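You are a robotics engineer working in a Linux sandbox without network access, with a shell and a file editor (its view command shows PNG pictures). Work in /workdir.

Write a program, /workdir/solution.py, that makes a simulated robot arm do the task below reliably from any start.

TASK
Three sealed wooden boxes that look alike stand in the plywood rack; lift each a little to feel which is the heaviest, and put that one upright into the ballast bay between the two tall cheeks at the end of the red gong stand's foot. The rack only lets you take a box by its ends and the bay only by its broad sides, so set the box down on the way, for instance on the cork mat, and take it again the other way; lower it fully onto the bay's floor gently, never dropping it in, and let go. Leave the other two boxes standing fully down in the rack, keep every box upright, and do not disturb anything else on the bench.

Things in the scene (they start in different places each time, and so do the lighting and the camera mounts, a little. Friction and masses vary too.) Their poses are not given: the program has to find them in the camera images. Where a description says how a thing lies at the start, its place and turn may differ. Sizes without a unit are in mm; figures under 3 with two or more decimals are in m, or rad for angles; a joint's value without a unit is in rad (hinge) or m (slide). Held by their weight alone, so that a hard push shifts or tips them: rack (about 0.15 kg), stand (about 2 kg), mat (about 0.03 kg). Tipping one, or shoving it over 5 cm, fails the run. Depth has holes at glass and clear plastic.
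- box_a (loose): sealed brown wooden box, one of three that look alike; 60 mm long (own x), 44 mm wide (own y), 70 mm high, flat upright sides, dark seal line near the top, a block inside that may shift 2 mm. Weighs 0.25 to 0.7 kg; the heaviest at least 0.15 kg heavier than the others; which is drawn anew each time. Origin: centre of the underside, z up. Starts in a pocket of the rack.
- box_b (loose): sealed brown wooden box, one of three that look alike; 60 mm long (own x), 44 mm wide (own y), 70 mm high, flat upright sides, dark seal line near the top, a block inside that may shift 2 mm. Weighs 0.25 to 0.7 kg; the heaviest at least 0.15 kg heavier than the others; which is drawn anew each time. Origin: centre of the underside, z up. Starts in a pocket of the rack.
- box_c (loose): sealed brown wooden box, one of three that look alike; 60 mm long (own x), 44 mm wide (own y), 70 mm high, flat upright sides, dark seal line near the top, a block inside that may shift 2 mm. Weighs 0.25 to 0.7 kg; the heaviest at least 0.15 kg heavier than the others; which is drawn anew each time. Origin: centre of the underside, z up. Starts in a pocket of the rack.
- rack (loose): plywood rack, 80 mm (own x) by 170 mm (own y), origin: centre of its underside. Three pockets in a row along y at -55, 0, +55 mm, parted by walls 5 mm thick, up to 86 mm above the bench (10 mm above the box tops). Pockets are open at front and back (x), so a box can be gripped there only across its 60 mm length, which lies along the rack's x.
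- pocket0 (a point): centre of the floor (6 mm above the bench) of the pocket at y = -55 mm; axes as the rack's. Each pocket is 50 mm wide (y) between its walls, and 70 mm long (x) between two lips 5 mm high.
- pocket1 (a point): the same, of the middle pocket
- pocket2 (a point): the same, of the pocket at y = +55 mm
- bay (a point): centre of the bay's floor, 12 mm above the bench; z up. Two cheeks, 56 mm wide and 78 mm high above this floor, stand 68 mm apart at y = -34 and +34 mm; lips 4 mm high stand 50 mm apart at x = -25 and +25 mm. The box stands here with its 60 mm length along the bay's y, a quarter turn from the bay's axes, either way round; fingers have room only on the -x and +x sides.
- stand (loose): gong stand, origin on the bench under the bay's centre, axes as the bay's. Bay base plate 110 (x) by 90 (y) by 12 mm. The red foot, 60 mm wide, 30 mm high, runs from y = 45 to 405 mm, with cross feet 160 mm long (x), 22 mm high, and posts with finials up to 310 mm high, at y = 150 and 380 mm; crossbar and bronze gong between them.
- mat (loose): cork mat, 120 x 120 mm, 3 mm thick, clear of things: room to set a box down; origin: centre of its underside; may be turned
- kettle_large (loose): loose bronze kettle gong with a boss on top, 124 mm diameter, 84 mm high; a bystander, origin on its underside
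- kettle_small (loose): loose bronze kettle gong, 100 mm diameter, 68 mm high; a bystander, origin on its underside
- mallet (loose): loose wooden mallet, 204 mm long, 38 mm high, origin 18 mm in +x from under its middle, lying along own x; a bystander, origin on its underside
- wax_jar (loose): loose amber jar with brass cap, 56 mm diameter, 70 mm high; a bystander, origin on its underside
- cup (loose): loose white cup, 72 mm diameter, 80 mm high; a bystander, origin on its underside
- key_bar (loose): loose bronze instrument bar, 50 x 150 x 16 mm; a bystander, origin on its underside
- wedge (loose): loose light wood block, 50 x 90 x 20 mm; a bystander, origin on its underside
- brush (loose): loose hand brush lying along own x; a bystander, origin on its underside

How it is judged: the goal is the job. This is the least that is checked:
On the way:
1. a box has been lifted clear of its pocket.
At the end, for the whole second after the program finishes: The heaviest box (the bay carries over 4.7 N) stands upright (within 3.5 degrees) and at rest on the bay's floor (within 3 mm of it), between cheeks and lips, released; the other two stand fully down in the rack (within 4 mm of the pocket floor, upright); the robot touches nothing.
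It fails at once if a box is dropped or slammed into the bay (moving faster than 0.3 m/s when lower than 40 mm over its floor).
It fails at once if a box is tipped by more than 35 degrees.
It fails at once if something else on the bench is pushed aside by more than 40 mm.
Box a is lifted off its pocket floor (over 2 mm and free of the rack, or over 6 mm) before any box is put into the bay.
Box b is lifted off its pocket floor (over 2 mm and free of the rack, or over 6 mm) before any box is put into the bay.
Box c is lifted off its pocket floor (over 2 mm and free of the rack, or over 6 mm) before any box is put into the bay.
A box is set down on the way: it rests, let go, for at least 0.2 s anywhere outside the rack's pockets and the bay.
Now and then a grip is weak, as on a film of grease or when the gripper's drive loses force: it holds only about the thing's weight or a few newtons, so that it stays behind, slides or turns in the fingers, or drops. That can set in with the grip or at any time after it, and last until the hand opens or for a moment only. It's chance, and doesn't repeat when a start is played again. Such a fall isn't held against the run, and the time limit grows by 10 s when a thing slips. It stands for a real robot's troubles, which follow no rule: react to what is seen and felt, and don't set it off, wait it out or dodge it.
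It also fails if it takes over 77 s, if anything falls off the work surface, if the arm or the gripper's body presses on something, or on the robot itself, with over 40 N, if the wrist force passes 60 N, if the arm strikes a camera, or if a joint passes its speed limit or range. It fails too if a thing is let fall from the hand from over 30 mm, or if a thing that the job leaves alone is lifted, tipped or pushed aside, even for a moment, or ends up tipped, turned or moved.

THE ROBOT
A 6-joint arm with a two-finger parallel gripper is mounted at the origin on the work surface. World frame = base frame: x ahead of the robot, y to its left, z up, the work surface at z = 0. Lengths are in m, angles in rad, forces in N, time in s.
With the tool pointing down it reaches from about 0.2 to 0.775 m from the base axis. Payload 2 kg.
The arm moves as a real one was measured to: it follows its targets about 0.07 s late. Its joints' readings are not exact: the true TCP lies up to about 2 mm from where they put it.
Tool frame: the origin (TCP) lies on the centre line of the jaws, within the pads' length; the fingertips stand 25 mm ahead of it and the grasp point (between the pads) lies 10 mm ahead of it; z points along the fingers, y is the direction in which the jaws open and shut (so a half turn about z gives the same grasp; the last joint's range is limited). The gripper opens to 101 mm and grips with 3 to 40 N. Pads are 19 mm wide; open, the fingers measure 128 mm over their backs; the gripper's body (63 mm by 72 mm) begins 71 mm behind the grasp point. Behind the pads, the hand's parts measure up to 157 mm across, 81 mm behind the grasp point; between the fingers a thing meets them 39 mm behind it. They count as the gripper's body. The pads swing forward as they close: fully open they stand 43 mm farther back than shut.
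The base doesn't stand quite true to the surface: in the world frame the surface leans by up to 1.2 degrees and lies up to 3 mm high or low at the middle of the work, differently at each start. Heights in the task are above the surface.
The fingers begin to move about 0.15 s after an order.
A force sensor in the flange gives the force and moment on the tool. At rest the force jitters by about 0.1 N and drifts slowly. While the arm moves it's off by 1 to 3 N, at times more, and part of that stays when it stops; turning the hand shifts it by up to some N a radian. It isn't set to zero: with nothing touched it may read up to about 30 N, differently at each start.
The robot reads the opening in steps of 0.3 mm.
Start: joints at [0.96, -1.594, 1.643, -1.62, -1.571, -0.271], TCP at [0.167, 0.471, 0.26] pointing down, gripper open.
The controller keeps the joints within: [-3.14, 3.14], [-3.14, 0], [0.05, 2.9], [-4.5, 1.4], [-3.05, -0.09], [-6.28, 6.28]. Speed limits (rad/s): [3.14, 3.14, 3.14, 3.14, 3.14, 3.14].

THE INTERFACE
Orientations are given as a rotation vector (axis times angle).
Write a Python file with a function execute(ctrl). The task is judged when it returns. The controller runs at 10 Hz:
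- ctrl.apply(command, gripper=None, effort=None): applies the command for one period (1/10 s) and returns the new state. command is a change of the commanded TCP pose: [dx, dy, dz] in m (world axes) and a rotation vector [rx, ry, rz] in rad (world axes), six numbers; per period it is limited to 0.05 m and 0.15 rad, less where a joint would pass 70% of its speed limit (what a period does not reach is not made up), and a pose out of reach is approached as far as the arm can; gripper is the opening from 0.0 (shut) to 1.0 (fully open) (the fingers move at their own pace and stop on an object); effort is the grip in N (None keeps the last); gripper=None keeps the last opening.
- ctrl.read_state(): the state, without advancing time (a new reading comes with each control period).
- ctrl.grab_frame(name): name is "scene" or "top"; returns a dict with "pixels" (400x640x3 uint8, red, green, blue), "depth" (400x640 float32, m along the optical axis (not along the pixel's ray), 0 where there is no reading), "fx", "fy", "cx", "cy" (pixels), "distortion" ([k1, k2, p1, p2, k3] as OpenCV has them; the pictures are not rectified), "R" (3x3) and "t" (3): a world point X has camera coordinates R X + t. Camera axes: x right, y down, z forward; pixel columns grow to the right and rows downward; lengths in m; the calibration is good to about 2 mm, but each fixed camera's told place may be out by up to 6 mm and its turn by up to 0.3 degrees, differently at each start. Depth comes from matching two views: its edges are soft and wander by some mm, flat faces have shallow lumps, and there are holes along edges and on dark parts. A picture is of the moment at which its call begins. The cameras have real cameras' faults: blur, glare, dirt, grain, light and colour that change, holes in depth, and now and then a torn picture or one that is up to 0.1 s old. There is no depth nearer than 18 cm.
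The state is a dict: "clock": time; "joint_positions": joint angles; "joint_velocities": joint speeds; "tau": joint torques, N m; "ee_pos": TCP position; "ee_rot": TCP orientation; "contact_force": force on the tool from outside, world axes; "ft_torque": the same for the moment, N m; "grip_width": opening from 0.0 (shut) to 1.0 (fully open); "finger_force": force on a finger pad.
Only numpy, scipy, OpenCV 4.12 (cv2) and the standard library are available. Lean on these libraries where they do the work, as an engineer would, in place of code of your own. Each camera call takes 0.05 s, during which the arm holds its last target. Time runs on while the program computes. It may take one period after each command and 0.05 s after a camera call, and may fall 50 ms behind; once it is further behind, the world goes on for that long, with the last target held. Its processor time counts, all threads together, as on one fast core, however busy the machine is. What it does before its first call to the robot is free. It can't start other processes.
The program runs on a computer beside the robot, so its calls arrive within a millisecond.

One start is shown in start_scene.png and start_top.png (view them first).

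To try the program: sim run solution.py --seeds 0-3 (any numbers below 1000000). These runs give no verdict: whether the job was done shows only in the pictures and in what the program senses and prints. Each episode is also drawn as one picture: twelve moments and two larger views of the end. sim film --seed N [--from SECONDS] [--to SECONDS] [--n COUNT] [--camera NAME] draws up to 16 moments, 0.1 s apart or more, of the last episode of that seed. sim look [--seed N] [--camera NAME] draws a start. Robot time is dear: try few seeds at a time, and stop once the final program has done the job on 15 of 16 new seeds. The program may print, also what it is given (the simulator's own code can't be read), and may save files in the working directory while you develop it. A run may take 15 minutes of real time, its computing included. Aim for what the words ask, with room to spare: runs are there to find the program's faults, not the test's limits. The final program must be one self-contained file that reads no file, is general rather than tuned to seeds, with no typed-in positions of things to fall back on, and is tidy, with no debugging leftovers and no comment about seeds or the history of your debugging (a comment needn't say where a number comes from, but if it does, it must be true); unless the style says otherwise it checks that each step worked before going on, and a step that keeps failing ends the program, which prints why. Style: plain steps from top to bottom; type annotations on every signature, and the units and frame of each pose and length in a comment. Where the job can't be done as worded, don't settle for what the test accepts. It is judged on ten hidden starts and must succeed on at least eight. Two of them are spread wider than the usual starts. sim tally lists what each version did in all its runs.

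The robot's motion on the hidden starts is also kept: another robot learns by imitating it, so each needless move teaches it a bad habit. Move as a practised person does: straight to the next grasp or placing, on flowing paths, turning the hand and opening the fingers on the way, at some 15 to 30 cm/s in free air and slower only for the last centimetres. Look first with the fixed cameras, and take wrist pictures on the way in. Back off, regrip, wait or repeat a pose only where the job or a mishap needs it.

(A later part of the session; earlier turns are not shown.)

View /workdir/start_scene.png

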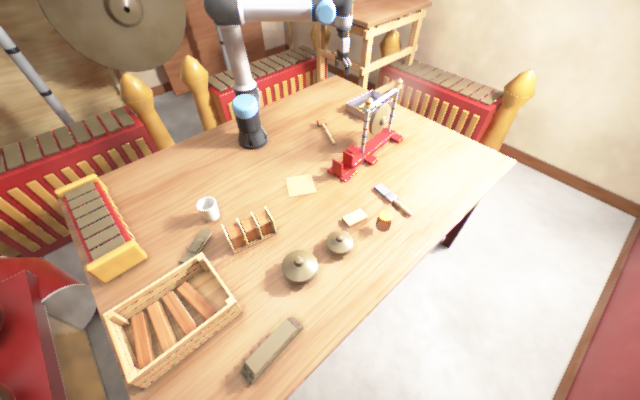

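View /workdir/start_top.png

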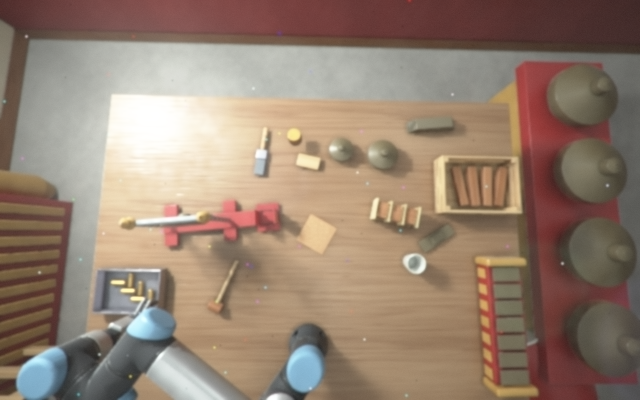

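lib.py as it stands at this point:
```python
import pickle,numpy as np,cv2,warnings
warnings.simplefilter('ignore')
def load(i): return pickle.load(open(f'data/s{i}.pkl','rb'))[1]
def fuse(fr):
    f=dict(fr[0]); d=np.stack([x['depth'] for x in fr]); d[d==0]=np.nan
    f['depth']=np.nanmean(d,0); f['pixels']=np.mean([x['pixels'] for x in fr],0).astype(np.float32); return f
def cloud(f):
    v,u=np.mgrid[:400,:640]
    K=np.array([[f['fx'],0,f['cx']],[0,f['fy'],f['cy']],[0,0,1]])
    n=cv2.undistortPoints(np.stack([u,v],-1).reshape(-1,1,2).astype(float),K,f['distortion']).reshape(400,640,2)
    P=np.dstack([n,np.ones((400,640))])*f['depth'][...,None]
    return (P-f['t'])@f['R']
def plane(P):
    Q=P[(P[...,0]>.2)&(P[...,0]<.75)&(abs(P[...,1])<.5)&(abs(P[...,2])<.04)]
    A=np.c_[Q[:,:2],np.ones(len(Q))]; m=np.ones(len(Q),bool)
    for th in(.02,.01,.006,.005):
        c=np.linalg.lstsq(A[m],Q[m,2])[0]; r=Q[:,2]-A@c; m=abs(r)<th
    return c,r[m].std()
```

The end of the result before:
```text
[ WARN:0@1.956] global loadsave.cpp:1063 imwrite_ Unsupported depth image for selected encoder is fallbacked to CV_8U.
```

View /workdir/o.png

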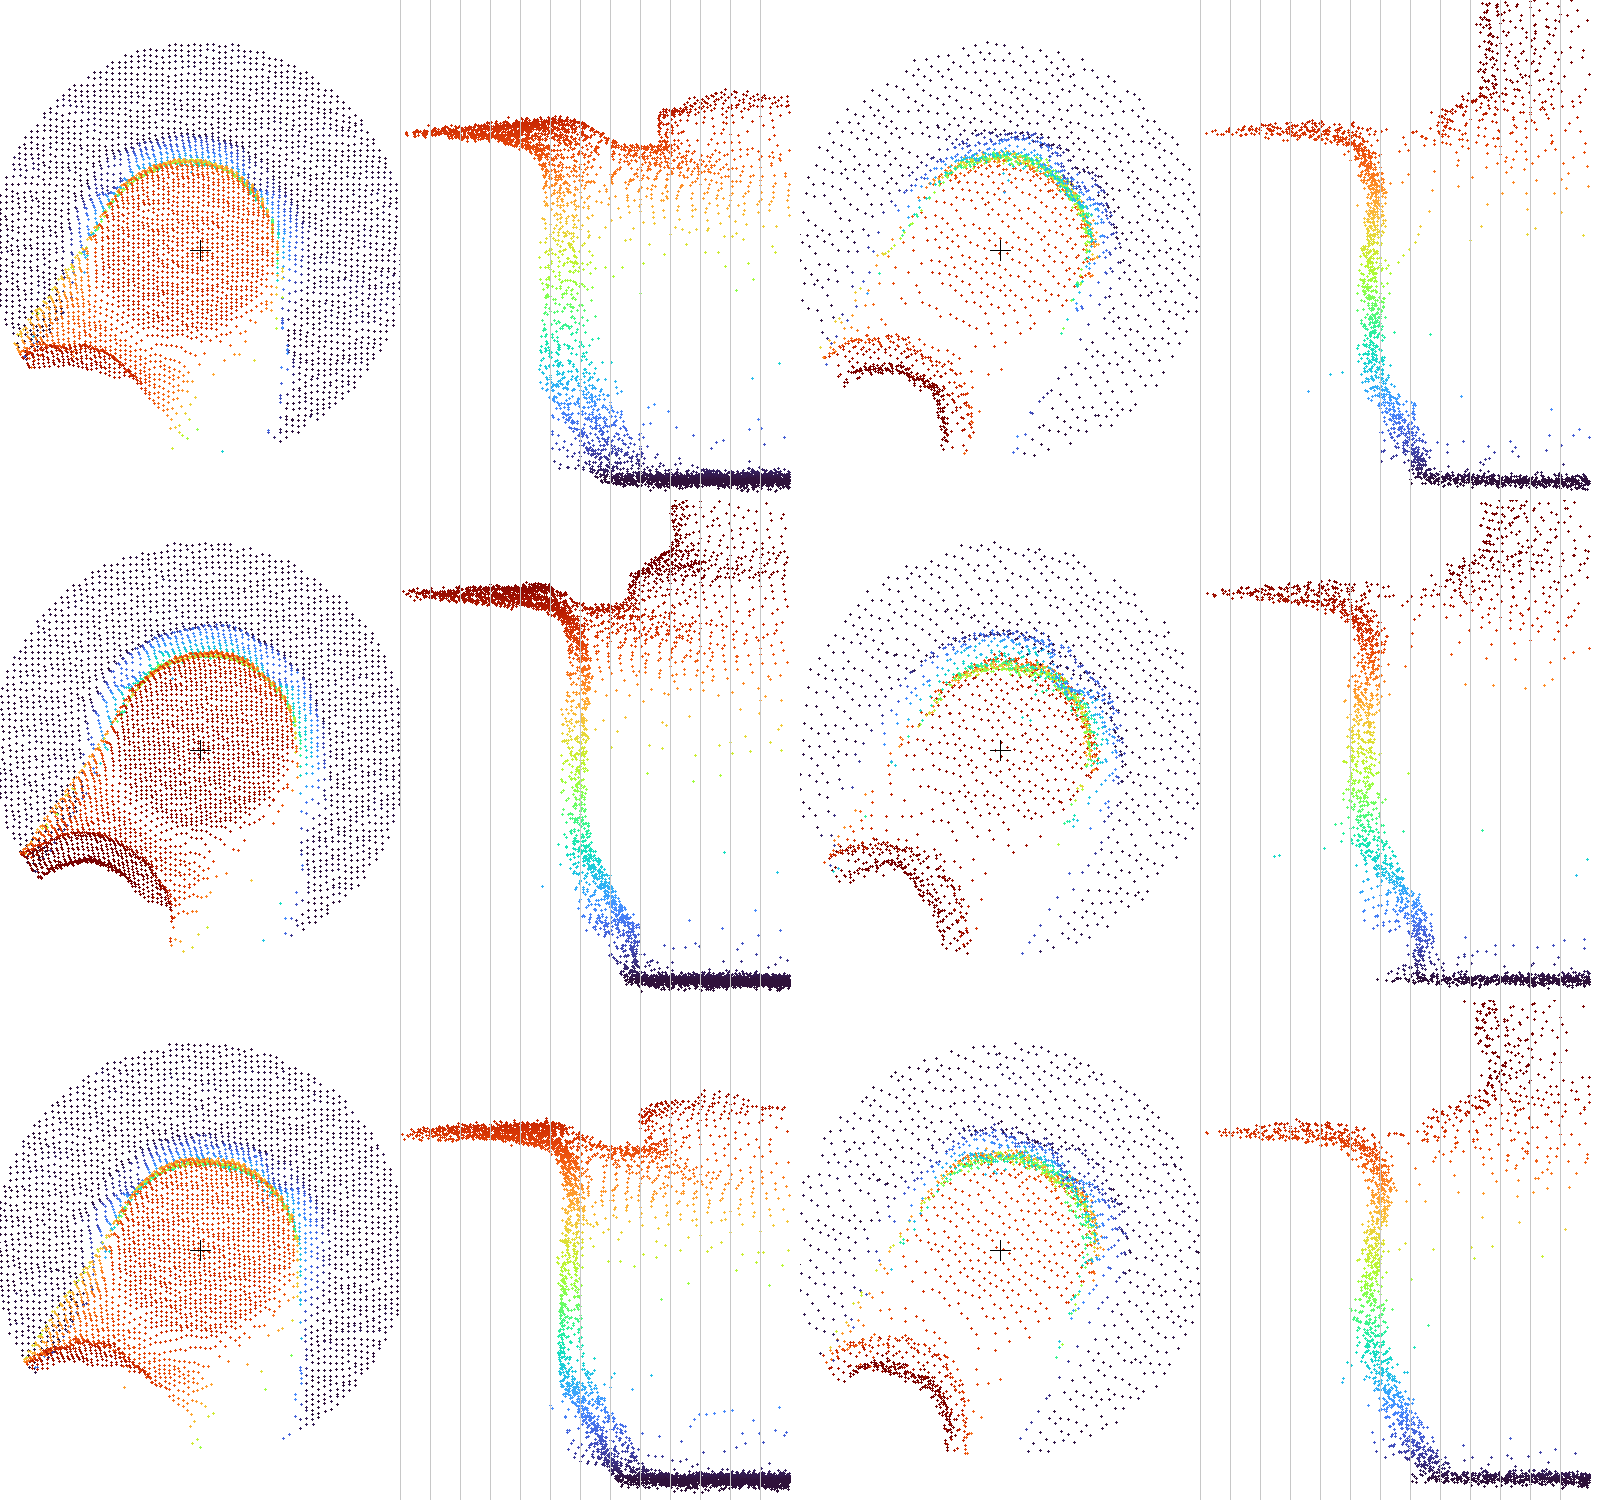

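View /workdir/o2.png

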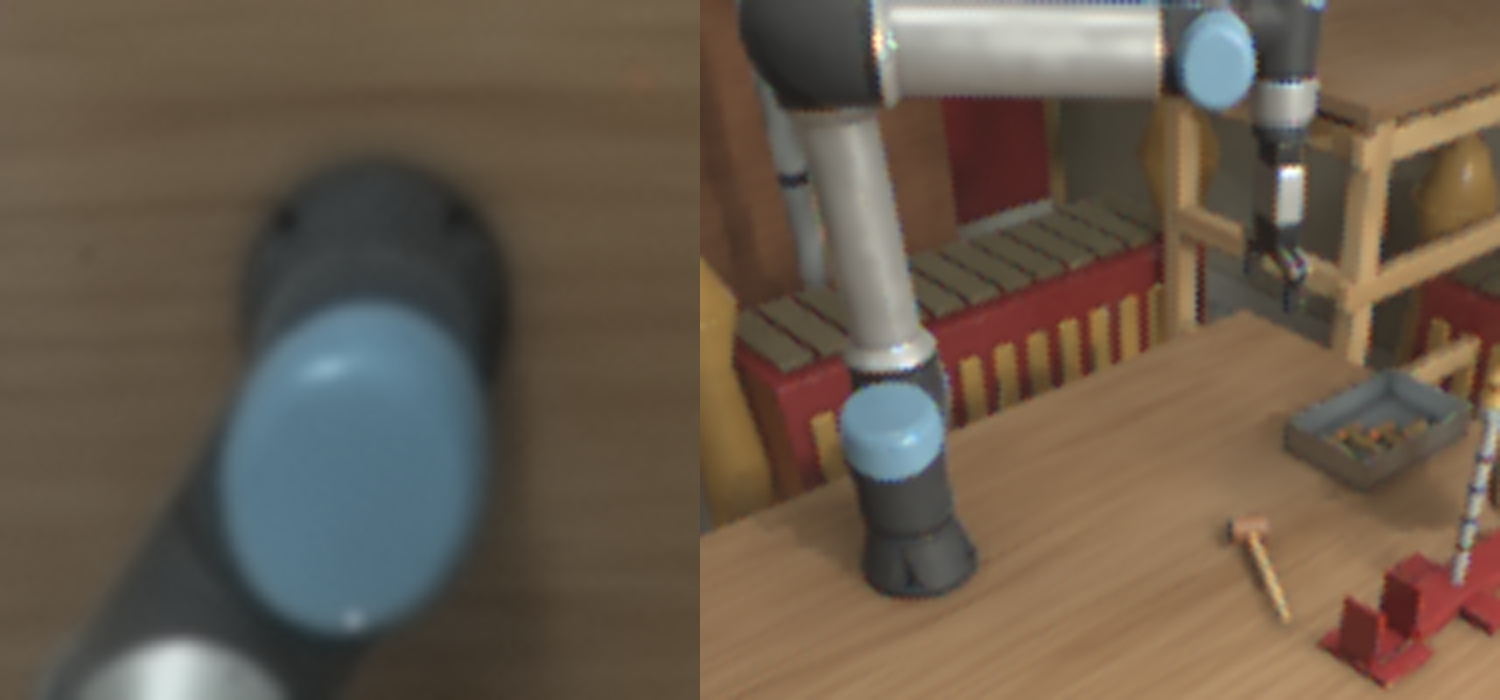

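```bash
cd /workdir; cat > per.py <<'E'
from __future__ import annotations
from dataclasses import dataclass
import cv2, numpy as np
from scipy.optimize import least_squares
from scipy.spatial.transform import Rotation
Array=np.ndarray
def block(x,y,sx,sy,z0,z1): return [x-sx/2,y-sy/2,z0,x+sx/2,y+sy/2,z1]
BOX=np.array([block(0,0,60,44,0,70)])/1000
RACK=np.array([block(0,0,80,170,0,7)]+[block(0,y,80,5,0,86) for y in(-82.5,-27.5,27.5,82.5)]+[block(0,y,60,46,6,76) for y in(-55,0,55)])/1000
STAND=np.array([block(0,0,110,90,0,12),block(0,-38,56,8,0,90),block(0,38,56,8,0,90),block(0,225,60,360,0,30),block(0,150,160,50,0,22),block(0,380,160,50,0,22)])/1000
@dataclass
class View:
    K:Array; dist:Array; R:Array; eye:Array; rays:Array; depth:Array; colour:Array
    def points(self): return self.eye+self.rays*self.depth[...,None]
    def project(self,p):
        return cv2.projectPoints(p.reshape(-1,3),cv2.Rodrigues(self.R)[0],-self.R@self.eye,self.K,self.dist)[0].reshape(*p.shape[:-1],2)
def mean_depth(frames):
    d=np.stack([f['depth'] for f in frames]); n=(d>0).sum(0)
    return np.where(2*n>len(frames),d.sum(0)/np.maximum(n,1),np.nan)
def make_view(frames):
    f=frames[0]
    K=np.array([[f['fx'],0,f['cx']],[0,f['fy'],f['cy']],[0,0,1]])
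    v,u=np.indices(f['depth'].shape,dtype=np.float32)
    xy=cv2.undistortPoints(np.dstack([u,v]).reshape(-1,1,2),K,f['distortion']).reshape(*u.shape,2)
    return View(K,f['distortion'],f['R'],-f['R'].T@f['t'],np.dstack([xy,np.ones_like(u)])@f['R'],mean_depth(frames),np.mean([x['pixels'] for x in frames],0,dtype=np.float32))
def base_fit(view,r=.058):
    p=view.points().reshape(-1,3); p=p[np.hypot(p[:,0],p[:,1])<.08]
    a=np.arctan2(p[:,1],p[:,0])
    s=p[(p[:,2]>.08)&(p[:,2]<.2)&(a<.96-.1)&(a>.96-2.9)]
    c=least_squares(lambda c:np.hypot(*(s[:,:2]-c).T)-r,[0,0],loss='cauchy',f_scale=.002).x
    c3=least_squares(lambda c:np.hypot(*(s[:,:2]-c[:2]).T)-c[2],[0,0,r],loss='cauchy',f_scale=.002).x
    top=np.median(p[(np.hypot(*(p[:,:2]-c).T)<.035)&(p[:,2]>.2),2])
    return c,top,c3[2],len(s)
def bench(view):
    p=view.points()[::2,::2].reshape(-1,3)
    p=p[(p[:,0]>.2)&(p[:,0]<.75)&(abs(p[:,1])<.5)&(abs(p[:,2])<.04)]
    A=np.c_[p[:,:2],np.ones(len(p))]; m=np.ones(len(p),bool)
    for th in(.02,.01,.006,.005):
        c=np.linalg.lstsq(A[m],p[m,2])[0]; m=abs(p[:,2]-A@c)<th
    return c
def pose_on(plane,x,y,yaw,h=0.):
    n=np.array([-plane[0],-plane[1],1]); n/=np.linalg.norm(n)
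    ax=np.array([np.cos(yaw),np.sin(yaw),0.]); ax[2]=plane[:2]@ax[:2]; ax/=np.linalg.norm(ax)
    return np.array([x,y,plane@[x,y,1]])+h*n,np.c_[ax,np.cross(n,ax),n]
CELL=.005; X0,Y0=.1,-.65; NX,NY=170,300
def height_map(view,plane):
    p=view.points().reshape(-1,3); h=p[:,2]-p[:,:2]@plane[:2]-plane[2]
    i=(p[:,0]-X0)/CELL+.5; j=(p[:,1]-Y0)/CELL+.5
    m=(i>=0)&(i<NX)&(j>=0)&(j<NY)&(h>-.02)&(h<.4)
    H=np.full((NX,NY),-1,np.float32); np.maximum.at(H,(i[m].astype(int),j[m].astype(int)),h[m].astype(np.float32))
    return H
def coarse(H,model,yaws):
    lo,hi=model[:,:2].min(0)-.015,model[:,3:5].max(0)+.015
    seen=((H>-1)&(H<.13)).astype(np.float32); Hs=H*seen
    best=(np.inf,)
    for yaw in yaws:
        R=Rotation.from_euler('z',yaw).as_matrix()[:2,:2]
        cs=np.array([[lo[0],lo[1]],[lo[0],hi[1]],[hi[0],lo[1]],[hi[0],hi[1]]])@R.T
        a,b=np.floor(cs.min(0)/CELL).astype(int),np.ceil(cs.max(0)/CELL).astype(int)
        g=np.stack(np.mgrid[a[0]:b[0]+1,a[1]:b[1]+1],-1)*CELL@R
        W=((g>lo)&(g<hi)).all(-1).astype(np.float32)
        T=np.max([((g>m[:2]-.002)&(g<m[3:5]+.002)).all(-1)*m[5] for m in model],0).astype(np.float32)
        cc=lambda A,B:cv2.matchTemplate(A,B,cv2.TM_CCORR)
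        cost=(cc(Hs*Hs,W)-2*cc(Hs,T))/(T*T).sum()+1-cc(1-seen,T*T)/(T*T).sum()*.5
        i,j=np.unravel_index(cost.argmin(),cost.shape)
        if cost[i,j]<best[0]: best=(cost[i,j],X0+(i-a[0])*CELL,Y0+(j-a[1])*CELL,yaw)
    return np.array(best[1:]),best[0]
def cast(eye,rays,model,pos,R):
    o=((eye-pos)@R).astype(np.float32); inv=1/(R.T.astype(np.float32)@rays+1e-12)
    out=np.full(rays.shape[1],np.inf,np.float32)
    for m in model.astype(np.float32):
        a,b=(m[:3]-o)[:,None]*inv,(m[3:]-o)[:,None]*inv
        near,far=np.minimum(a,b).max(0),np.maximum(a,b).min(0)
        out=np.where(near<far,np.minimum(out,near),out)
    return out
def corners(model):
    lo,hi=model[:,:3].min(0),model[:,3:].max(0)
    return np.array([[x,y,z] for x in(lo[0],hi[0]) for y in(lo[1],hi[1]) for z in(lo[2],hi[2])])
def renderer(view,plane,model,pos,R,S=3,blur=.6):
    uv=view.project(corners(model)@R.T+pos)
    (u0,v0),(u1,v1)=np.maximum(uv.min(0).astype(int)-4,0),uv.max(0).astype(int)+6
    win=np.s_[v0:v1,u0:u1]; D=view.depth[win]
    rays=cv2.resize(view.rays[win].astype(np.float32),None,fx=S,fy=S); sh=rays.shape[:2]; rays=np.ascontiguousarray(rays.reshape(-1,3).T)
    n=np.array([-plane[0],-plane[1],1]); ground=((plane[2]-n@view.eye)/(n@rays)).astype(np.float32)
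    def render(model,pos,R):
        d=np.minimum(cast(view.eye,rays,model,pos,R),ground).reshape(sh)
        return cv2.GaussianBlur(cv2.resize(d,D.shape[::-1],interpolation=cv2.INTER_AREA),(0,0),blur)
    return D,render
def refine(view,plane,model,guess,blur=.6,S=3):
    D,render=renderer(view,plane,model,*pose_on(plane,*guess),blur=blur,S=S)
    ok=np.isfinite(D)
    f=lambda q:(render(model,*pose_on(plane,*q))-D)[ok].astype(float)
    st=np.diag([.001,.001,.001/np.abs(model[:,:2]).max()])
    jac=lambda q:np.stack([(f(q+s)-f(q-s))/(2*s.sum()) for s in st],1)
    r=least_squares(lambda d:f(guess+d),np.zeros(3),lambda d:jac(guess+d),loss='cauchy',f_scale=.008,x_scale=st.diagonal()*3,max_nfev=10,ftol=1e-3)
    q=guess+r.x
    return q,r.cost,D,render(model,*pose_on(plane,*q))
E
cat > t1.py <<'E'
from lib import load
from per import *
import time
np.set_printoptions(precision=1,suppress=True,linewidth=200)
ims=[]
for i in range(8):
    F=load(i); V={n:make_view(F[n]) for n in F}; P={}
    for n,v in V.items():
        c,top,r,k=base_fit(v); v.eye=v.eye-[*c,top-.2275]; P[n]=bench(v)
        print(i,n,c*1e3,round(top*1e3,1),round(r*1e3,1),k,'plane',P[n][:2]*1e3,round(P[n]@[.5,0,1]*1e3,1))
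    t=time.process_time()
    H=np.maximum(*[height_map(V[n],P[n]) for n in V])
    g1,c1=coarse(H,RACK,np.radians(np.arange(-90,90,6)));g2,c2=coarse(H,STAND,np.radians(np.arange(-180,180,5)))
    t1=time.process_time()-t;t=time.process_time(); row=[]
    for nm,M,g,c in(('rack',RACK,g1,c1),('stand',STAND,g2,c2)):
        o=[refine(V[n],P[n],M,g) for n in('top','scene')]
        sc=[1e3,1e3,57.3]
        print('   ',nm,round(c,2),g*sc,o[0][0]*sc,'scene-top',(o[1][0]-o[0][0])*sc)
        for x in o:
            im=np.clip(128+np.nan_to_num(x[3]-x[2])*5000,0,255).astype(np.uint8); im=cv2.resize(im,None,fx=3,fy=3,interpolation=0)
            b=np.zeros((250,420),np.uint8); b[:im.shape[0],:im.shape[1]]=im[:250,:420]; row.append(b)
    ims.append(np.hstack(row))
    print('   t',t1,time.process_time()-t)
cv2.imwrite('o.png',np.vstack(ims[:6]))
E
OMP_NUM_THREADS=1 python t1.py
```

View /workdir/o.png

```text
0 scene [-4.2  3.3] 569.6 59.8 487 plane [-78.1 140.7] -89.6
0 top [6.1 3.1] 231.0 56.5 443 plane [-1.3 12.6] 3.5
    rack 0.09 [ 625. -220.  -12.] [ 624.5 -218.9  -11. ] scene-top [-1.3  0.4 -2.3]
    stand 0.35 [580. 325. -10.] [576.9 324.7 -11.5] scene-top [0.6 1.2 1.7]
   t 1.2669062709999999 0.978342386
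1 scene [0.1 0.9] 576.2 56.6 509 plane [-75.4 220.1] -138.5
1 top [-2.9  8.4] 227.3 55.7 383 plane [-18.   4.] 0.4
    rack 0.09 [ 635. -205.   12.] [ 635.  -202.5   13. ] scene-top [-2.5 -1.1 -1.6]
    stand 0.35 [515. 310.   0.] [515.8 312.2   0.9] scene-top [-3.5 -1.2 -0.8]
   t 1.2225144540000006 1.0113017870000007
2 scene [-1.7  4.6] 555.2 56.9 480 plane [-106.9  461.5] -229.3
2 top [7.4 0.2] 231.7 56.7 361 plane [ 6.2 14.6] 1.9
    rack 0.3 [ 580. -235.  -12.] [ 580.  -231.9  -11.3] scene-top [-6.9 -2.   3.1]
    stand 0.3 [510. 295.   0.] [510.  297.2  -0.7] scene-top [-2.7 -1.7  0.9]
   t 1.232740494999999 1.1354236439999994
3 scene [-4.6 -1.3] 551.8 52.5 469 plane [-240.  -113.6] -18.0
3 top [ 1.3 -3.8] 233.1 56.6 370 plane [18.4  2.3] -3.5
    rack 0.08 [ 575. -365.    0.] [ 575.2 -363.     1.9] scene-top [-2.7 -0.4 -2.2]
    stand 0.29 [420. 165.   0.] [419.3 166.6  -0.5] scene-top [-1.8 -1.4  0.7]
   t 1.2244689839999996 0.6230014659999998
4 scene [-0.8 -3.6] 595.5 56.4 476 plane [-343.7 2653.5] -1306.4
4 top [-3.8  3.2] 223.3 56.1 388 plane [-14.3  -3.7] 1.3
    rack 0.09 [ 645. -205.  -12.] [ 644.6 -203.9  -13. ] scene-top [ 0.1  0.3 -0.8]
    stand 0.55 [ 470.  775. -180.] [ 469.2  768.9 -180.7] scene-top [0.8 6.1 0.6]
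   t 1.1110952129999987 2.3398922439999996
5 scene [ 2.7 -4.6] 566.7 56.3 485 plane [-118.   -49.8] -15.2
5 top [-1.  4.] 221.7 56.8 414 plane [-0.3 17.6] -0.2
    rack 0.1 [ 615. -180.   -6.] [ 615.7 -175.8   -7.2] scene-top [-2.6 -1.9  1.1]
    stand 0.31 [475. 290.  10.] [470.3 288.4   8.9] scene-top [1.9 1.3 1.3]
   t 0.9242877719999996 0.20648248200000197
6 scene [ 0.1 -1.1] 589.0 56.9 483 plane [-579.5 -145.4] -126.0
6 top [-2.3 -3.3] 226.8 59.1 421 plane [-13.7  -0.8] 3.0
    rack 0.1 [ 575. -270.    0.] [ 575.9 -269.6   -2.6] scene-top [-3.7  0.4  3.1]
    stand 0.45 [635. 305.  10.] [631.5 304.8   8.6] scene-top [-51.4  27.5  -9.4]
   t 0.3935351549999986 0.292576841999999
7 scene [-0.7  2.6] 560.1 56.5 496 plane [-156.3   52.4] -63.6
7 top [-2.2 -2.3] 222.5 57.5 409 plane [12.7 15.4] 2.7
    rack 0.12 [ 640. -150.   -6.] [ 641.4 -150.8   -7.8] scene-top [-3.6  2.8  2.1]
    stand 0.28 [405. 285.   0.] [404.  286.5  -0.6] scene-top [-1.6 -0.9  0.8]
   t 0.3955723950000021 0.1910718650000014
```

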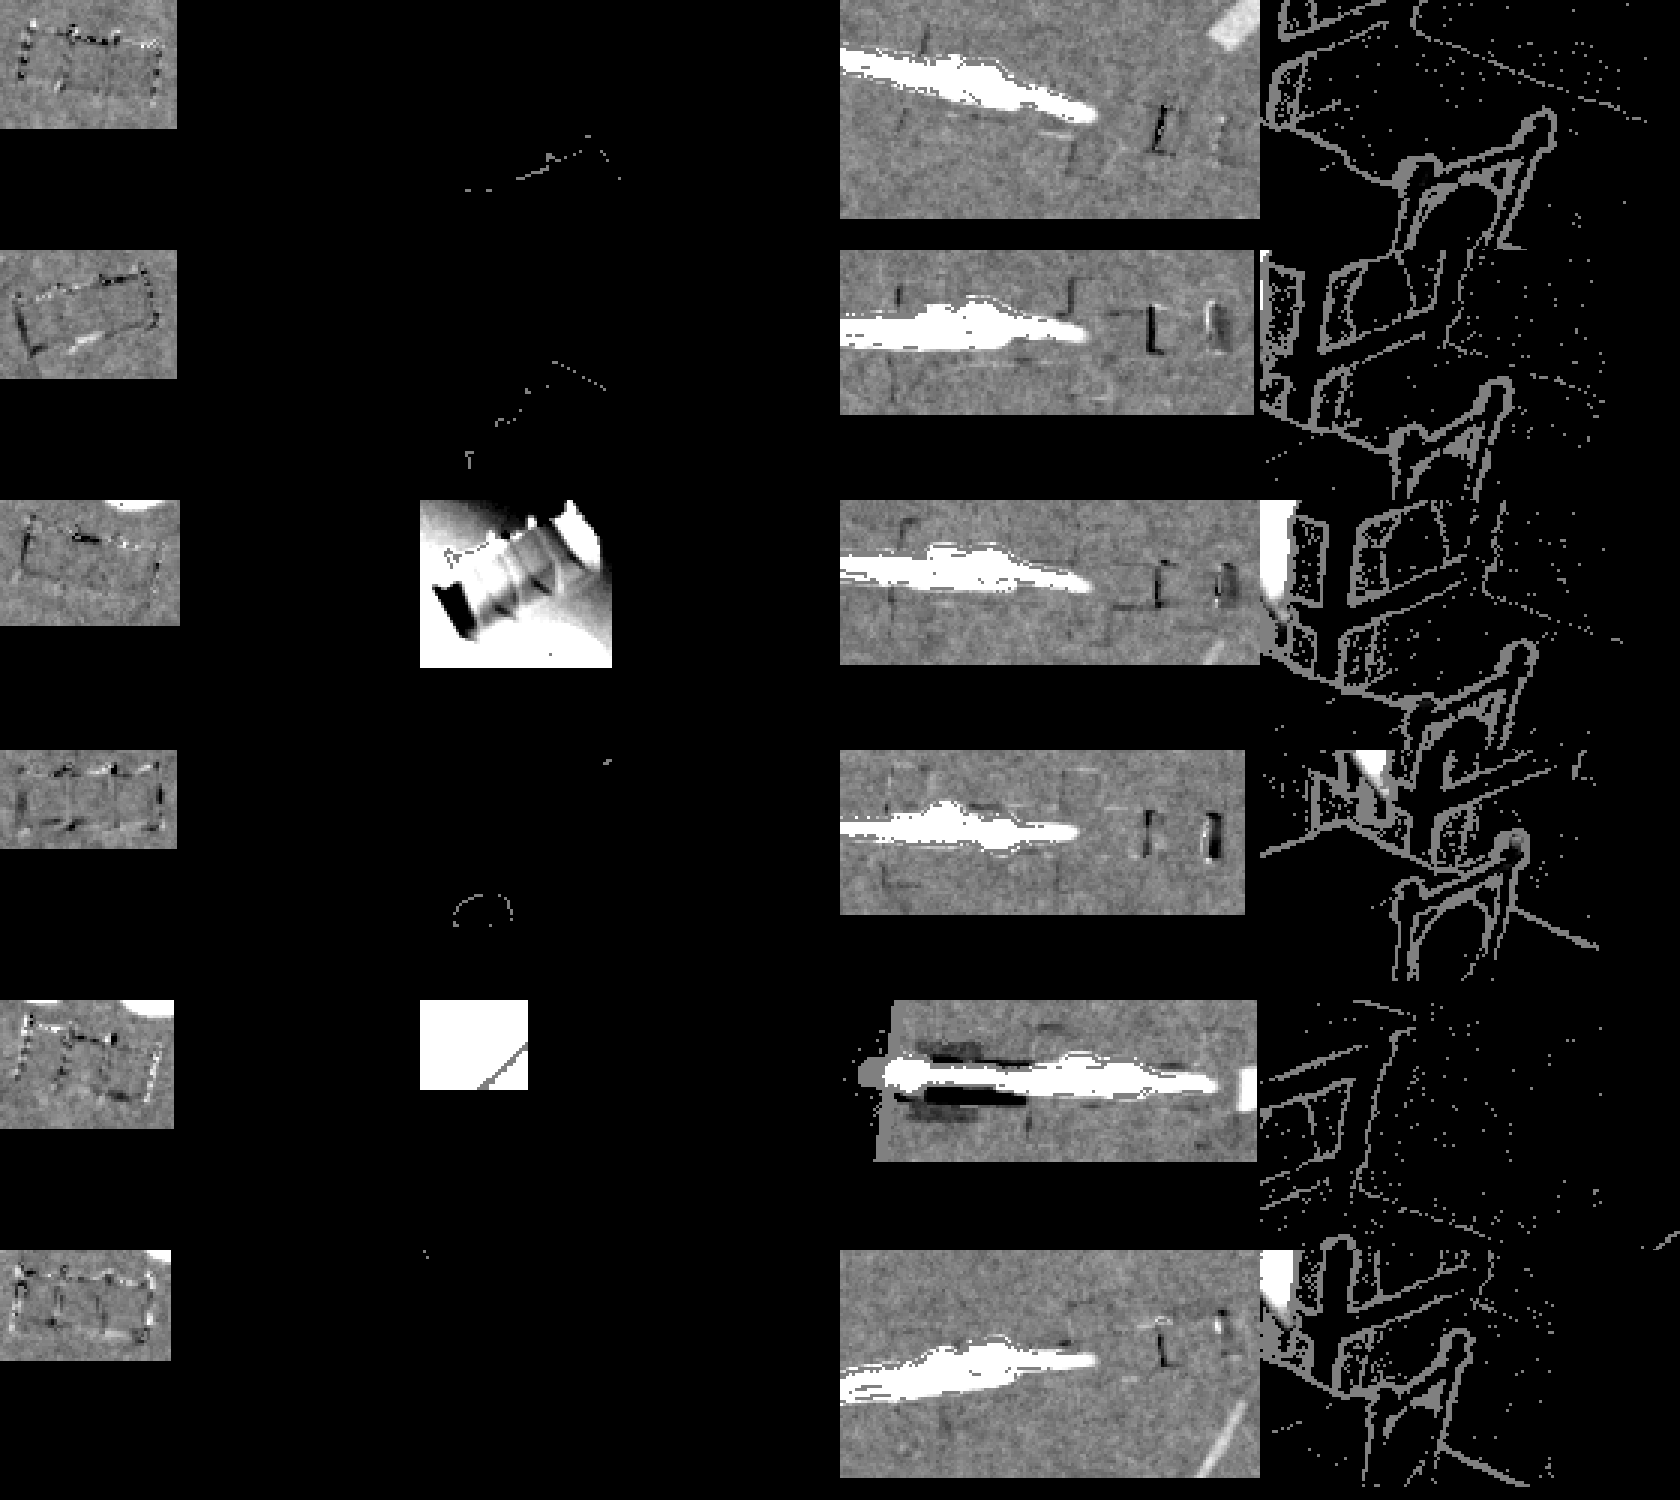

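```bash
cd /workdir; sed -i 's/p=p\[np.hypot(p\[:,0\],p\[:,1\])<.08\]/p=p[(np.hypot(p[:,0],p[:,1])<.08)\&(p[:,2]<.26)]/; s/r=.058/r=.057/' per.py; export OMP_NUM_THREADS=1 OPENBLAS_NUM_THREADS=1; python t1.py
```

View /workdir/o.png

```text
0 scene [-3.2  2.7] 235.8 59.8 487 plane [-4.9 15. ] 1.5
0 top [7.3 2.8] 230.9 56.5 443 plane [-1.3 12.6] 3.6
    rack 0.12 [ 625. -220.  -12.] [ 623.4 -218.7  -11. ] scene-top [ 2.  -0.4 -0.1]
    stand 0.37 [580. 325. -10.] [575.7 325.  -11.5] scene-top [2.6 1.7 0.2]
   t 1.1568130429999999 1.2998314490000005
1 scene [1.1 0.4] 224.5 56.6 509 plane [-16.    2.8] 1.2
1 top [-1.8  8. ] 227.2 55.7 383 plane [-18.   4.] 0.5
    rack 0.14 [ 635. -200.   12.] [ 634.  -202.1   13.1] scene-top [ 1.8  0.3 -0.6]
    stand 0.41 [515. 310.   0.] [514.7 312.6   0.9] scene-top [ 1.8 -1.   0.2]
   t 1.1370288249999998 1.024275706
2 scene [-0.7  4.1] 225.5 56.9 480 plane [ 4.2 19.4] 2.1
2 top [ 8.5 -0.1] 231.6 56.7 361 plane [ 6.2 14.6] 2.1
    rack 0.11 [ 580. -235.  -12.] [ 578.9 -231.6  -11.3] scene-top [ 1.9  0.3 -0.5]
    stand 0.36 [510. 295.   0.] [508.9 297.5  -0.7] scene-top [2.  0.8 0. ]
   t 1.2681759029999995 1.1154972050000005
3 scene [-3.5 -1.7] 222.9 52.5 469 plane [21.7  3.5] -3.4
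3 top [ 2.4 -4.1] 233.0 56.6 370 plane [18.4  2.3] -3.3
    rack 0.11 [ 575. -360.    0.] [ 574.1 -362.6    2. ] scene-top [5.1 1.5 0.3]
    stand 0.36 [420. 170.   0.] [418.3 167.   -0.4] scene-top [ 1.1  4.9 -0.1]
   t 1.1989764220000012 0.8665223179999995
4 scene [ 0.2 -4.1] 234.7 56.4 476 plane [-14.3  -2.3] 4.1
4 top [-2.7  2.8] 223.1 56.1 388 plane [-14.4  -3.7] 1.5
    rack 0.16 [ 645. -200.  -12.] [ 643.6 -203.2  -12.9] scene-top [-1.4  7.4  1. ]
    stand 0.45 [465. 240.   0.] [462.9 240.8  -0.4] scene-top [-1.9  2.   0.8]
   t 1.1236677400000001 0.7540694959999996
5 scene [ 3.7 -5.1] 231.0 56.3 485 plane [-2.3 15.3] -0.2
5 top [0.1 3.6] 221.5 56.8 414 plane [-0.3 17.6] -0.1
    rack 0.14 [ 615. -175.   -6.] [ 614.6 -175.2   -7.3] scene-top [-2.   4.6  0.8]
    stand 0.37 [470. 290.  10.] [469.2 288.8   8.9] scene-top [-6.2  1.   0.2]
   t 1.0648986650000012 1.0146090920000006
6 scene [ 1.2 -1.6] 227.1 56.9 483 plane [-11.3   4. ] 5.1
6 top [-1.2 -3.7] 226.6 59.1 421 plane [-13.7  -0.8] 3.2
    rack 0.11 [ 575. -270.    0.] [ 574.8 -269.3   -2.7] scene-top [ 1.1  1.3 -0.1]
    stand 0.36 [635. 305.  10.] [630.3 305.2   8.5] scene-top [ 1.1 -2.3  0.2]
   t 0.8776591700000012 0.8760877970000003
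7 scene [0.3 2. ] 231.0 56.5 496 plane [ 5.  17.3] 2.0
7 top [-1.1 -2.7] 222.4 57.5 409 plane [12.6 15.4] 2.8
    rack 0.15 [ 640. -155.   -6.] [ 640.3 -150.8   -7.7] scene-top [-2.  -1.6 -0.1]
    stand 0.39 [405. 285.   0.] [402.9 286.9  -0.6] scene-top [ 0.4 -2.  -0.1]
   t 0.8413381539999989 0.7183952599999976
```

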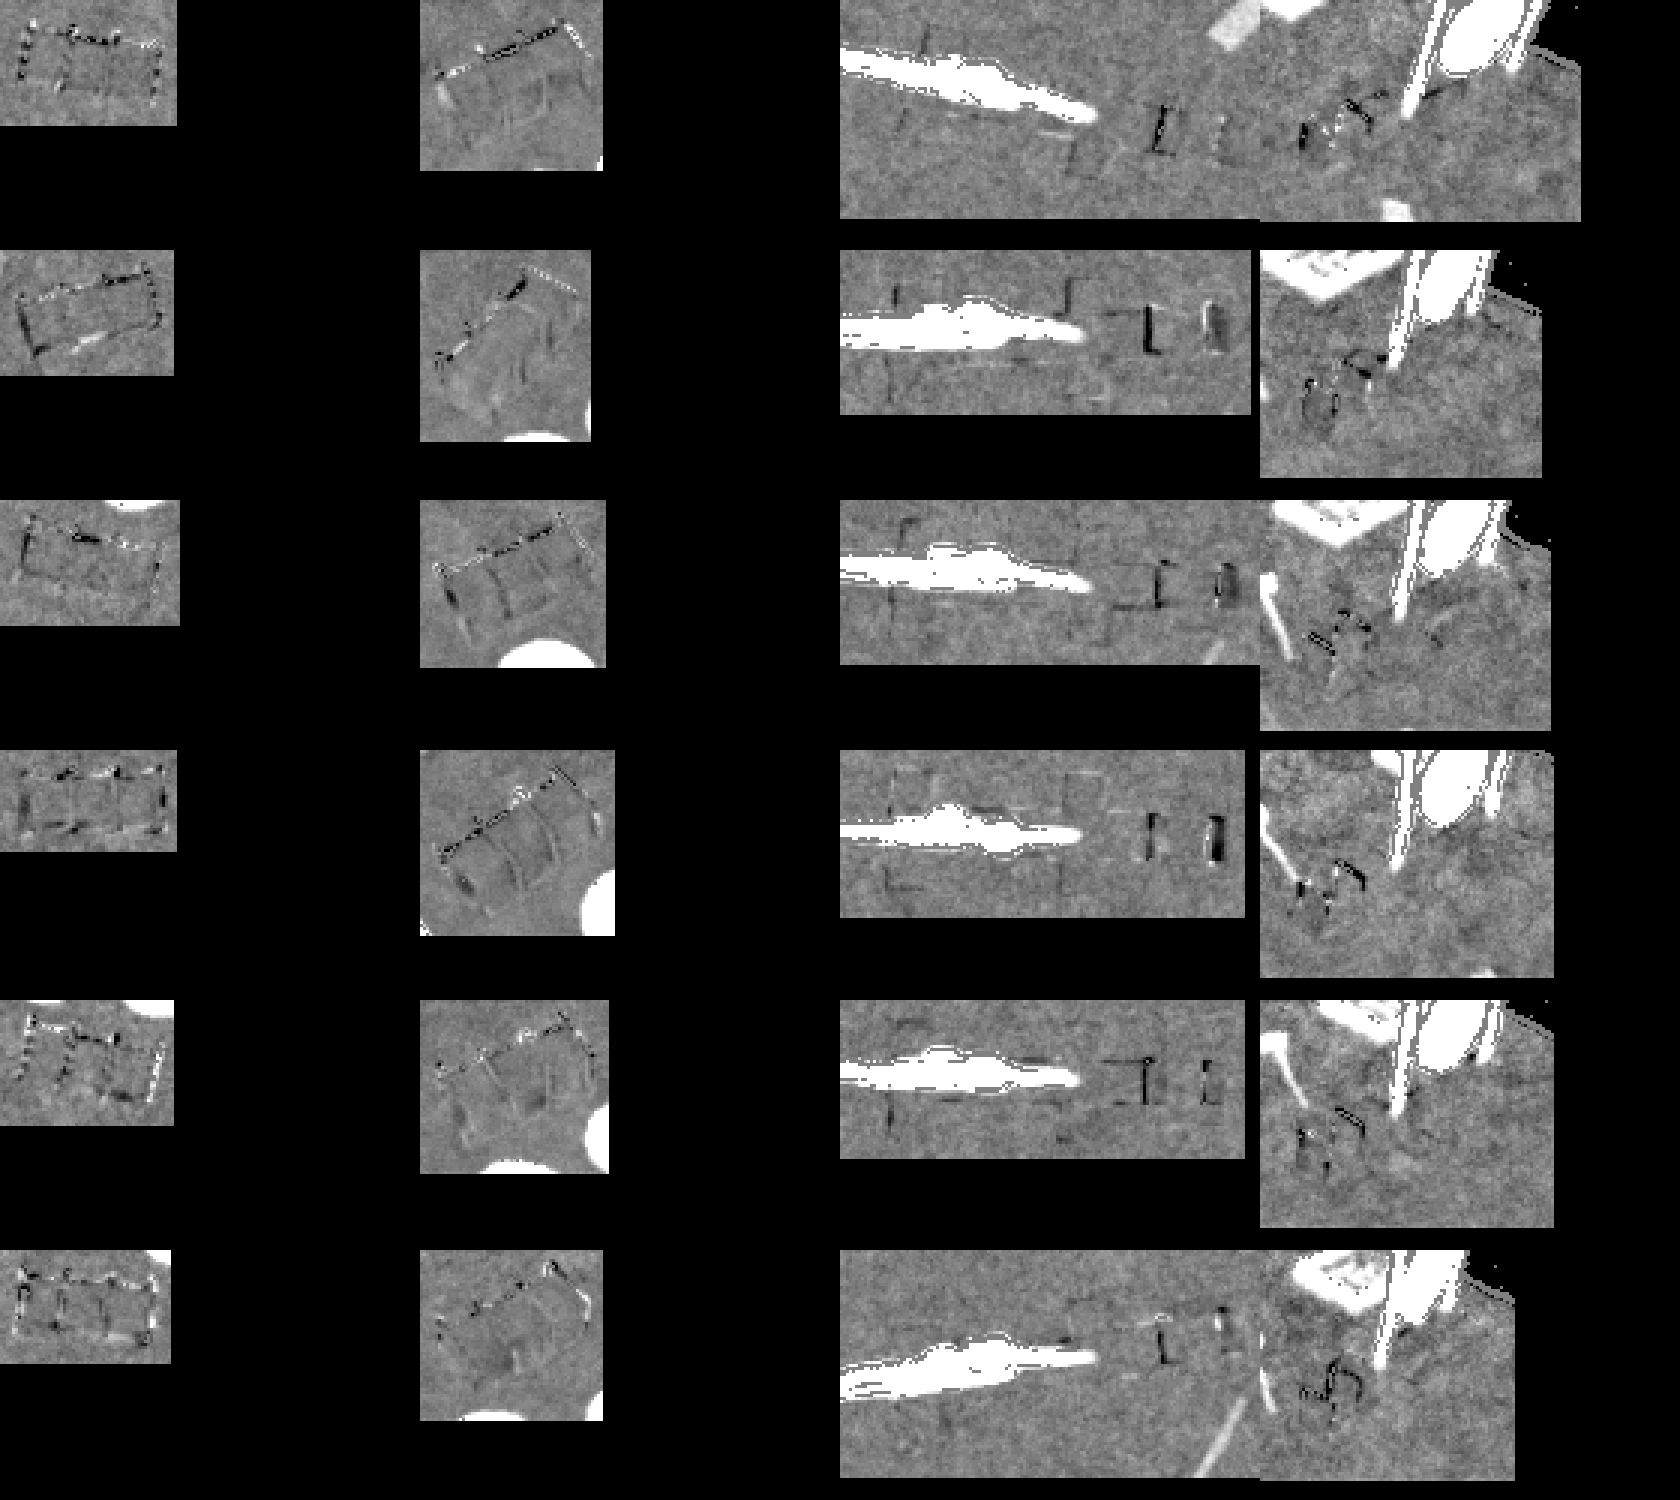

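```bash
cd /workdir; cat > logwrap.py <<'E'

_execute=execute
def execute(ctrl):
    import pickle,os,time
    class W:
        def __init__(s): s.log=[]; s.frames=[]
        def read_state(s): return ctrl.read_state()
        def apply(s,c,gripper=None,effort=None):
            st=ctrl.apply(c,gripper=gripper,effort=effort); s.log.append((np.array(c),gripper,effort,st)); return st
        def grab_frame(s,n):
            st=ctrl.read_state(); f=ctrl.grab_frame(n); s.frames.append((n,st,f)); return f
    w=W()
    try: _execute(w)
    finally:
        key='%s_%06d'%(TAG,int(abs(w.frames[0][2]['t'][0])*1e6))
        print('LOG',key)
        pickle.dump((w.log,w.frames),open(f'/workdir/data/{key}.pkl','wb'))
E
cat > x1.py <<'E'
np.set_printoptions(precision=1,suppress=True,linewidth=200)
TAG='x1'
def execute(ctrl):
    F={n:[ctrl.grab_frame(n) for _ in range(5)] for n in('top','scene')}
    V={n:make_view(F[n]) for n in F}; P={}
    for n,v in V.items():
        c,top,r,k=base_fit(v); v.eye=v.eye-[*c,top-.2285]; P[n]=bench(v)
    H=np.maximum(*[height_map(V[n],P[n]) for n in V])
    g1,c1=coarse(H,RACK,np.radians(np.arange(-30,30,6)));g2,c2=coarse(H,STAND,np.radians(np.arange(-30,30,5)))
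    rack,stand=[np.mean([refine(V[n],P[n],M,g)[0] for n in V],0) for M,g in((RACK,g1),(STAND,g2))]
    plane=(P['top']+P['scene'])/2
    print(rack*1e3,stand*1e3,plane*1e3,ctrl.read_state()['clock'])
    st=ctrl.read_state(); cur={'p':st['ee_pos'].copy(),'R':Rotation.from_rotvec(st['ee_rot'])}
    def at(o,l,dy=0):
        p,R=pose_on(plane,*o); R2=pose_on(plane,o[0],o[1],o[2]+dy)[1]
        return p+R@np.array(l),Rotation.from_matrix(R2@np.array([[0,1,0],[1,0,0],[0,0,-1.]]))
    def go(t,T,g=None,stop=None):
        p0,R0=cur['p'].copy(),cur['R']; rv=(t[1]*R0.inv()).as_rotvec(); n=round(T*10)
        for k in range(1,n+1):
            s=k/n; s=s*s*(3-2*s) if stop is None else s
            p=p0+s*(t[0]-p0); R=Rotation.from_rotvec(s*rv)*R0
            st=ctrl.apply(np.r_[p-cur['p'],(R*cur['R'].inv()).as_rotvec()],gripper=g); cur['p']=p;cur['R']=R
            if stop and stop(st): return True
    def wait(T,g=None,e=None):
        for _ in range(round(T*10)): st=ctrl.apply(np.zeros(6),gripper=g,effort=e)
        return st
    def snap(tag):
        wait(.2); print(tag,ctrl.read_state()['clock'])
        for n in V:
            for _ in range(4): ctrl.grab_frame(n)
    def down(t,T):
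        f=wait(.3)['contact_force'][2]
        print('touch',go(t,T,stop=lambda s:s['contact_force'][2]>f+3),cur['p']*1e3)
    go((np.array([.28,.1,.22]),cur['R']),2)
    for y in(-.055,0,.055):
        go(at(rack,[0,y,.115]),2.5 if y<0 else .8,.84); go(at(rack,[0,y,.056]),1); wait(.7); wait(1.5,0,40)
        go(at(rack,[0,y,.066]),.6); wait(1); snap('lift')
        if y>0: break
        go(at(rack,[0,y,.056]),.6); wait(.7); wait(1.2,.84); go(at(rack,[0,y,.115]),.7)
    go(at(rack,[0,.055,.155]),1); mat=np.array([.40,0,rack[2]])
    go(at(mat,[0,0,.155],np.pi/4),1.5); go(at(mat,[0,0,.062],np.pi/4),1); snap('mat'); down(at(mat,[0,0,.042],np.pi/4),2)
    wait(1.2,.93); z=cur['p'].copy(); go((z,at(mat,[0,0,0],-np.pi/4)[1]),1.6); snap('turned'); wait(1.5,0,40)
    go(at(mat,[0,0,.16],-np.pi/4),1); go(at(stand,[0,0,.16]),2); wait(.5); snap('bay')
    down(at(stand,[0,0,.075]),4); down(at(stand,[0,0,.055]),2); snap('in'); wait(1.2,.84); go(at(stand,[0,0,.16]),1)
E
cat per.py x1.py logwrap.py > run_x1.py; sim run run_x1.py --seeds 1,5; ls pics
```

```text
seed 1: stopped at 52.78 s: the program stopped with an error, or used up its computing time (52.78 s, 0.28 s of it while the program computed)
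  peaks (forces smoothed over 0.04 s; joint_speed as a share of its limit): {'wrist_N': 22.98, 'joint_speed': 0.46}
  printed:
    Traceback (most recent call last):
      File "/workdir/run_x1.py", line 158, in execute
        pickle.dump((w.log,w.frames),open(f'/workdir/data/{key}.pkl','wb'))
        ~~~~~~~~~~~^^^^^^^^^^^^^^^^^^^^^^^^^^^^^^^^^^^^^^^^^^^^^^^^^^^^^^^^
    OSError: [Errno 27] File too large
    [ 634.5 -202.1  221.5] [514.8 312.4  15.5] [-16.9   3.4  10.1] 0.775
    lift 10.275
    lift 19.675
    lift 29.075
    mat 33.175
    touch True [400.8  -0.2  52.3]
    turned 38.175
    bay 43.775
    touch None [516.  312.1  77.5]
    touch True [515.8 312.2  65.5]
    in 50.175
    LOG x1_044994
seed 5: stopped at 52.46 s: the program stopped with an error, or used up its computing time (52.46 s, 0.36 s of it while the program computed)
  peaks (forces smoothed over 0.04 s; joint_speed as a share of its limit): {'wrist_N': 23.63, 'joint_speed': 0.46}
  printed:
    Traceback (most recent call last):
      File "/workdir/run_x1.py", line 158, in execute
        pickle.dump((w.log,w.frames),open(f'/workdir/data/{key}.pkl','wb'))
        ~~~~~~~~~~~^^^^^^^^^^^^^^^^^^^^^^^^^^^^^^^^^^^^^^^^^^^^^^^^^^^^^^^^
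    OSError: [Errno 27] File too large
    [ 613.4 -172.9 -117.3] [466.3 289.3 157.1] [-1.8 16.4  1.5] 0.8583
    lift 10.3583
    lift 19.7583
    lift 29.1583
    mat 33.2583
    touch True [400.1  -0.8  50.8]
    turned 38.1583
    bay 43.7583
    touch None [466.4 288.1  80.4]
    touch True [466.4 288.2  71.4]
    in 49.8583
    LOG x1_058923
seed 1 drawn, picture: /workdir/pics/film_10_1.png
seed 5 drawn, picture: /workdir/pics/film_10_5.png
2 run
film_10_1.png
film_10_5.png
```

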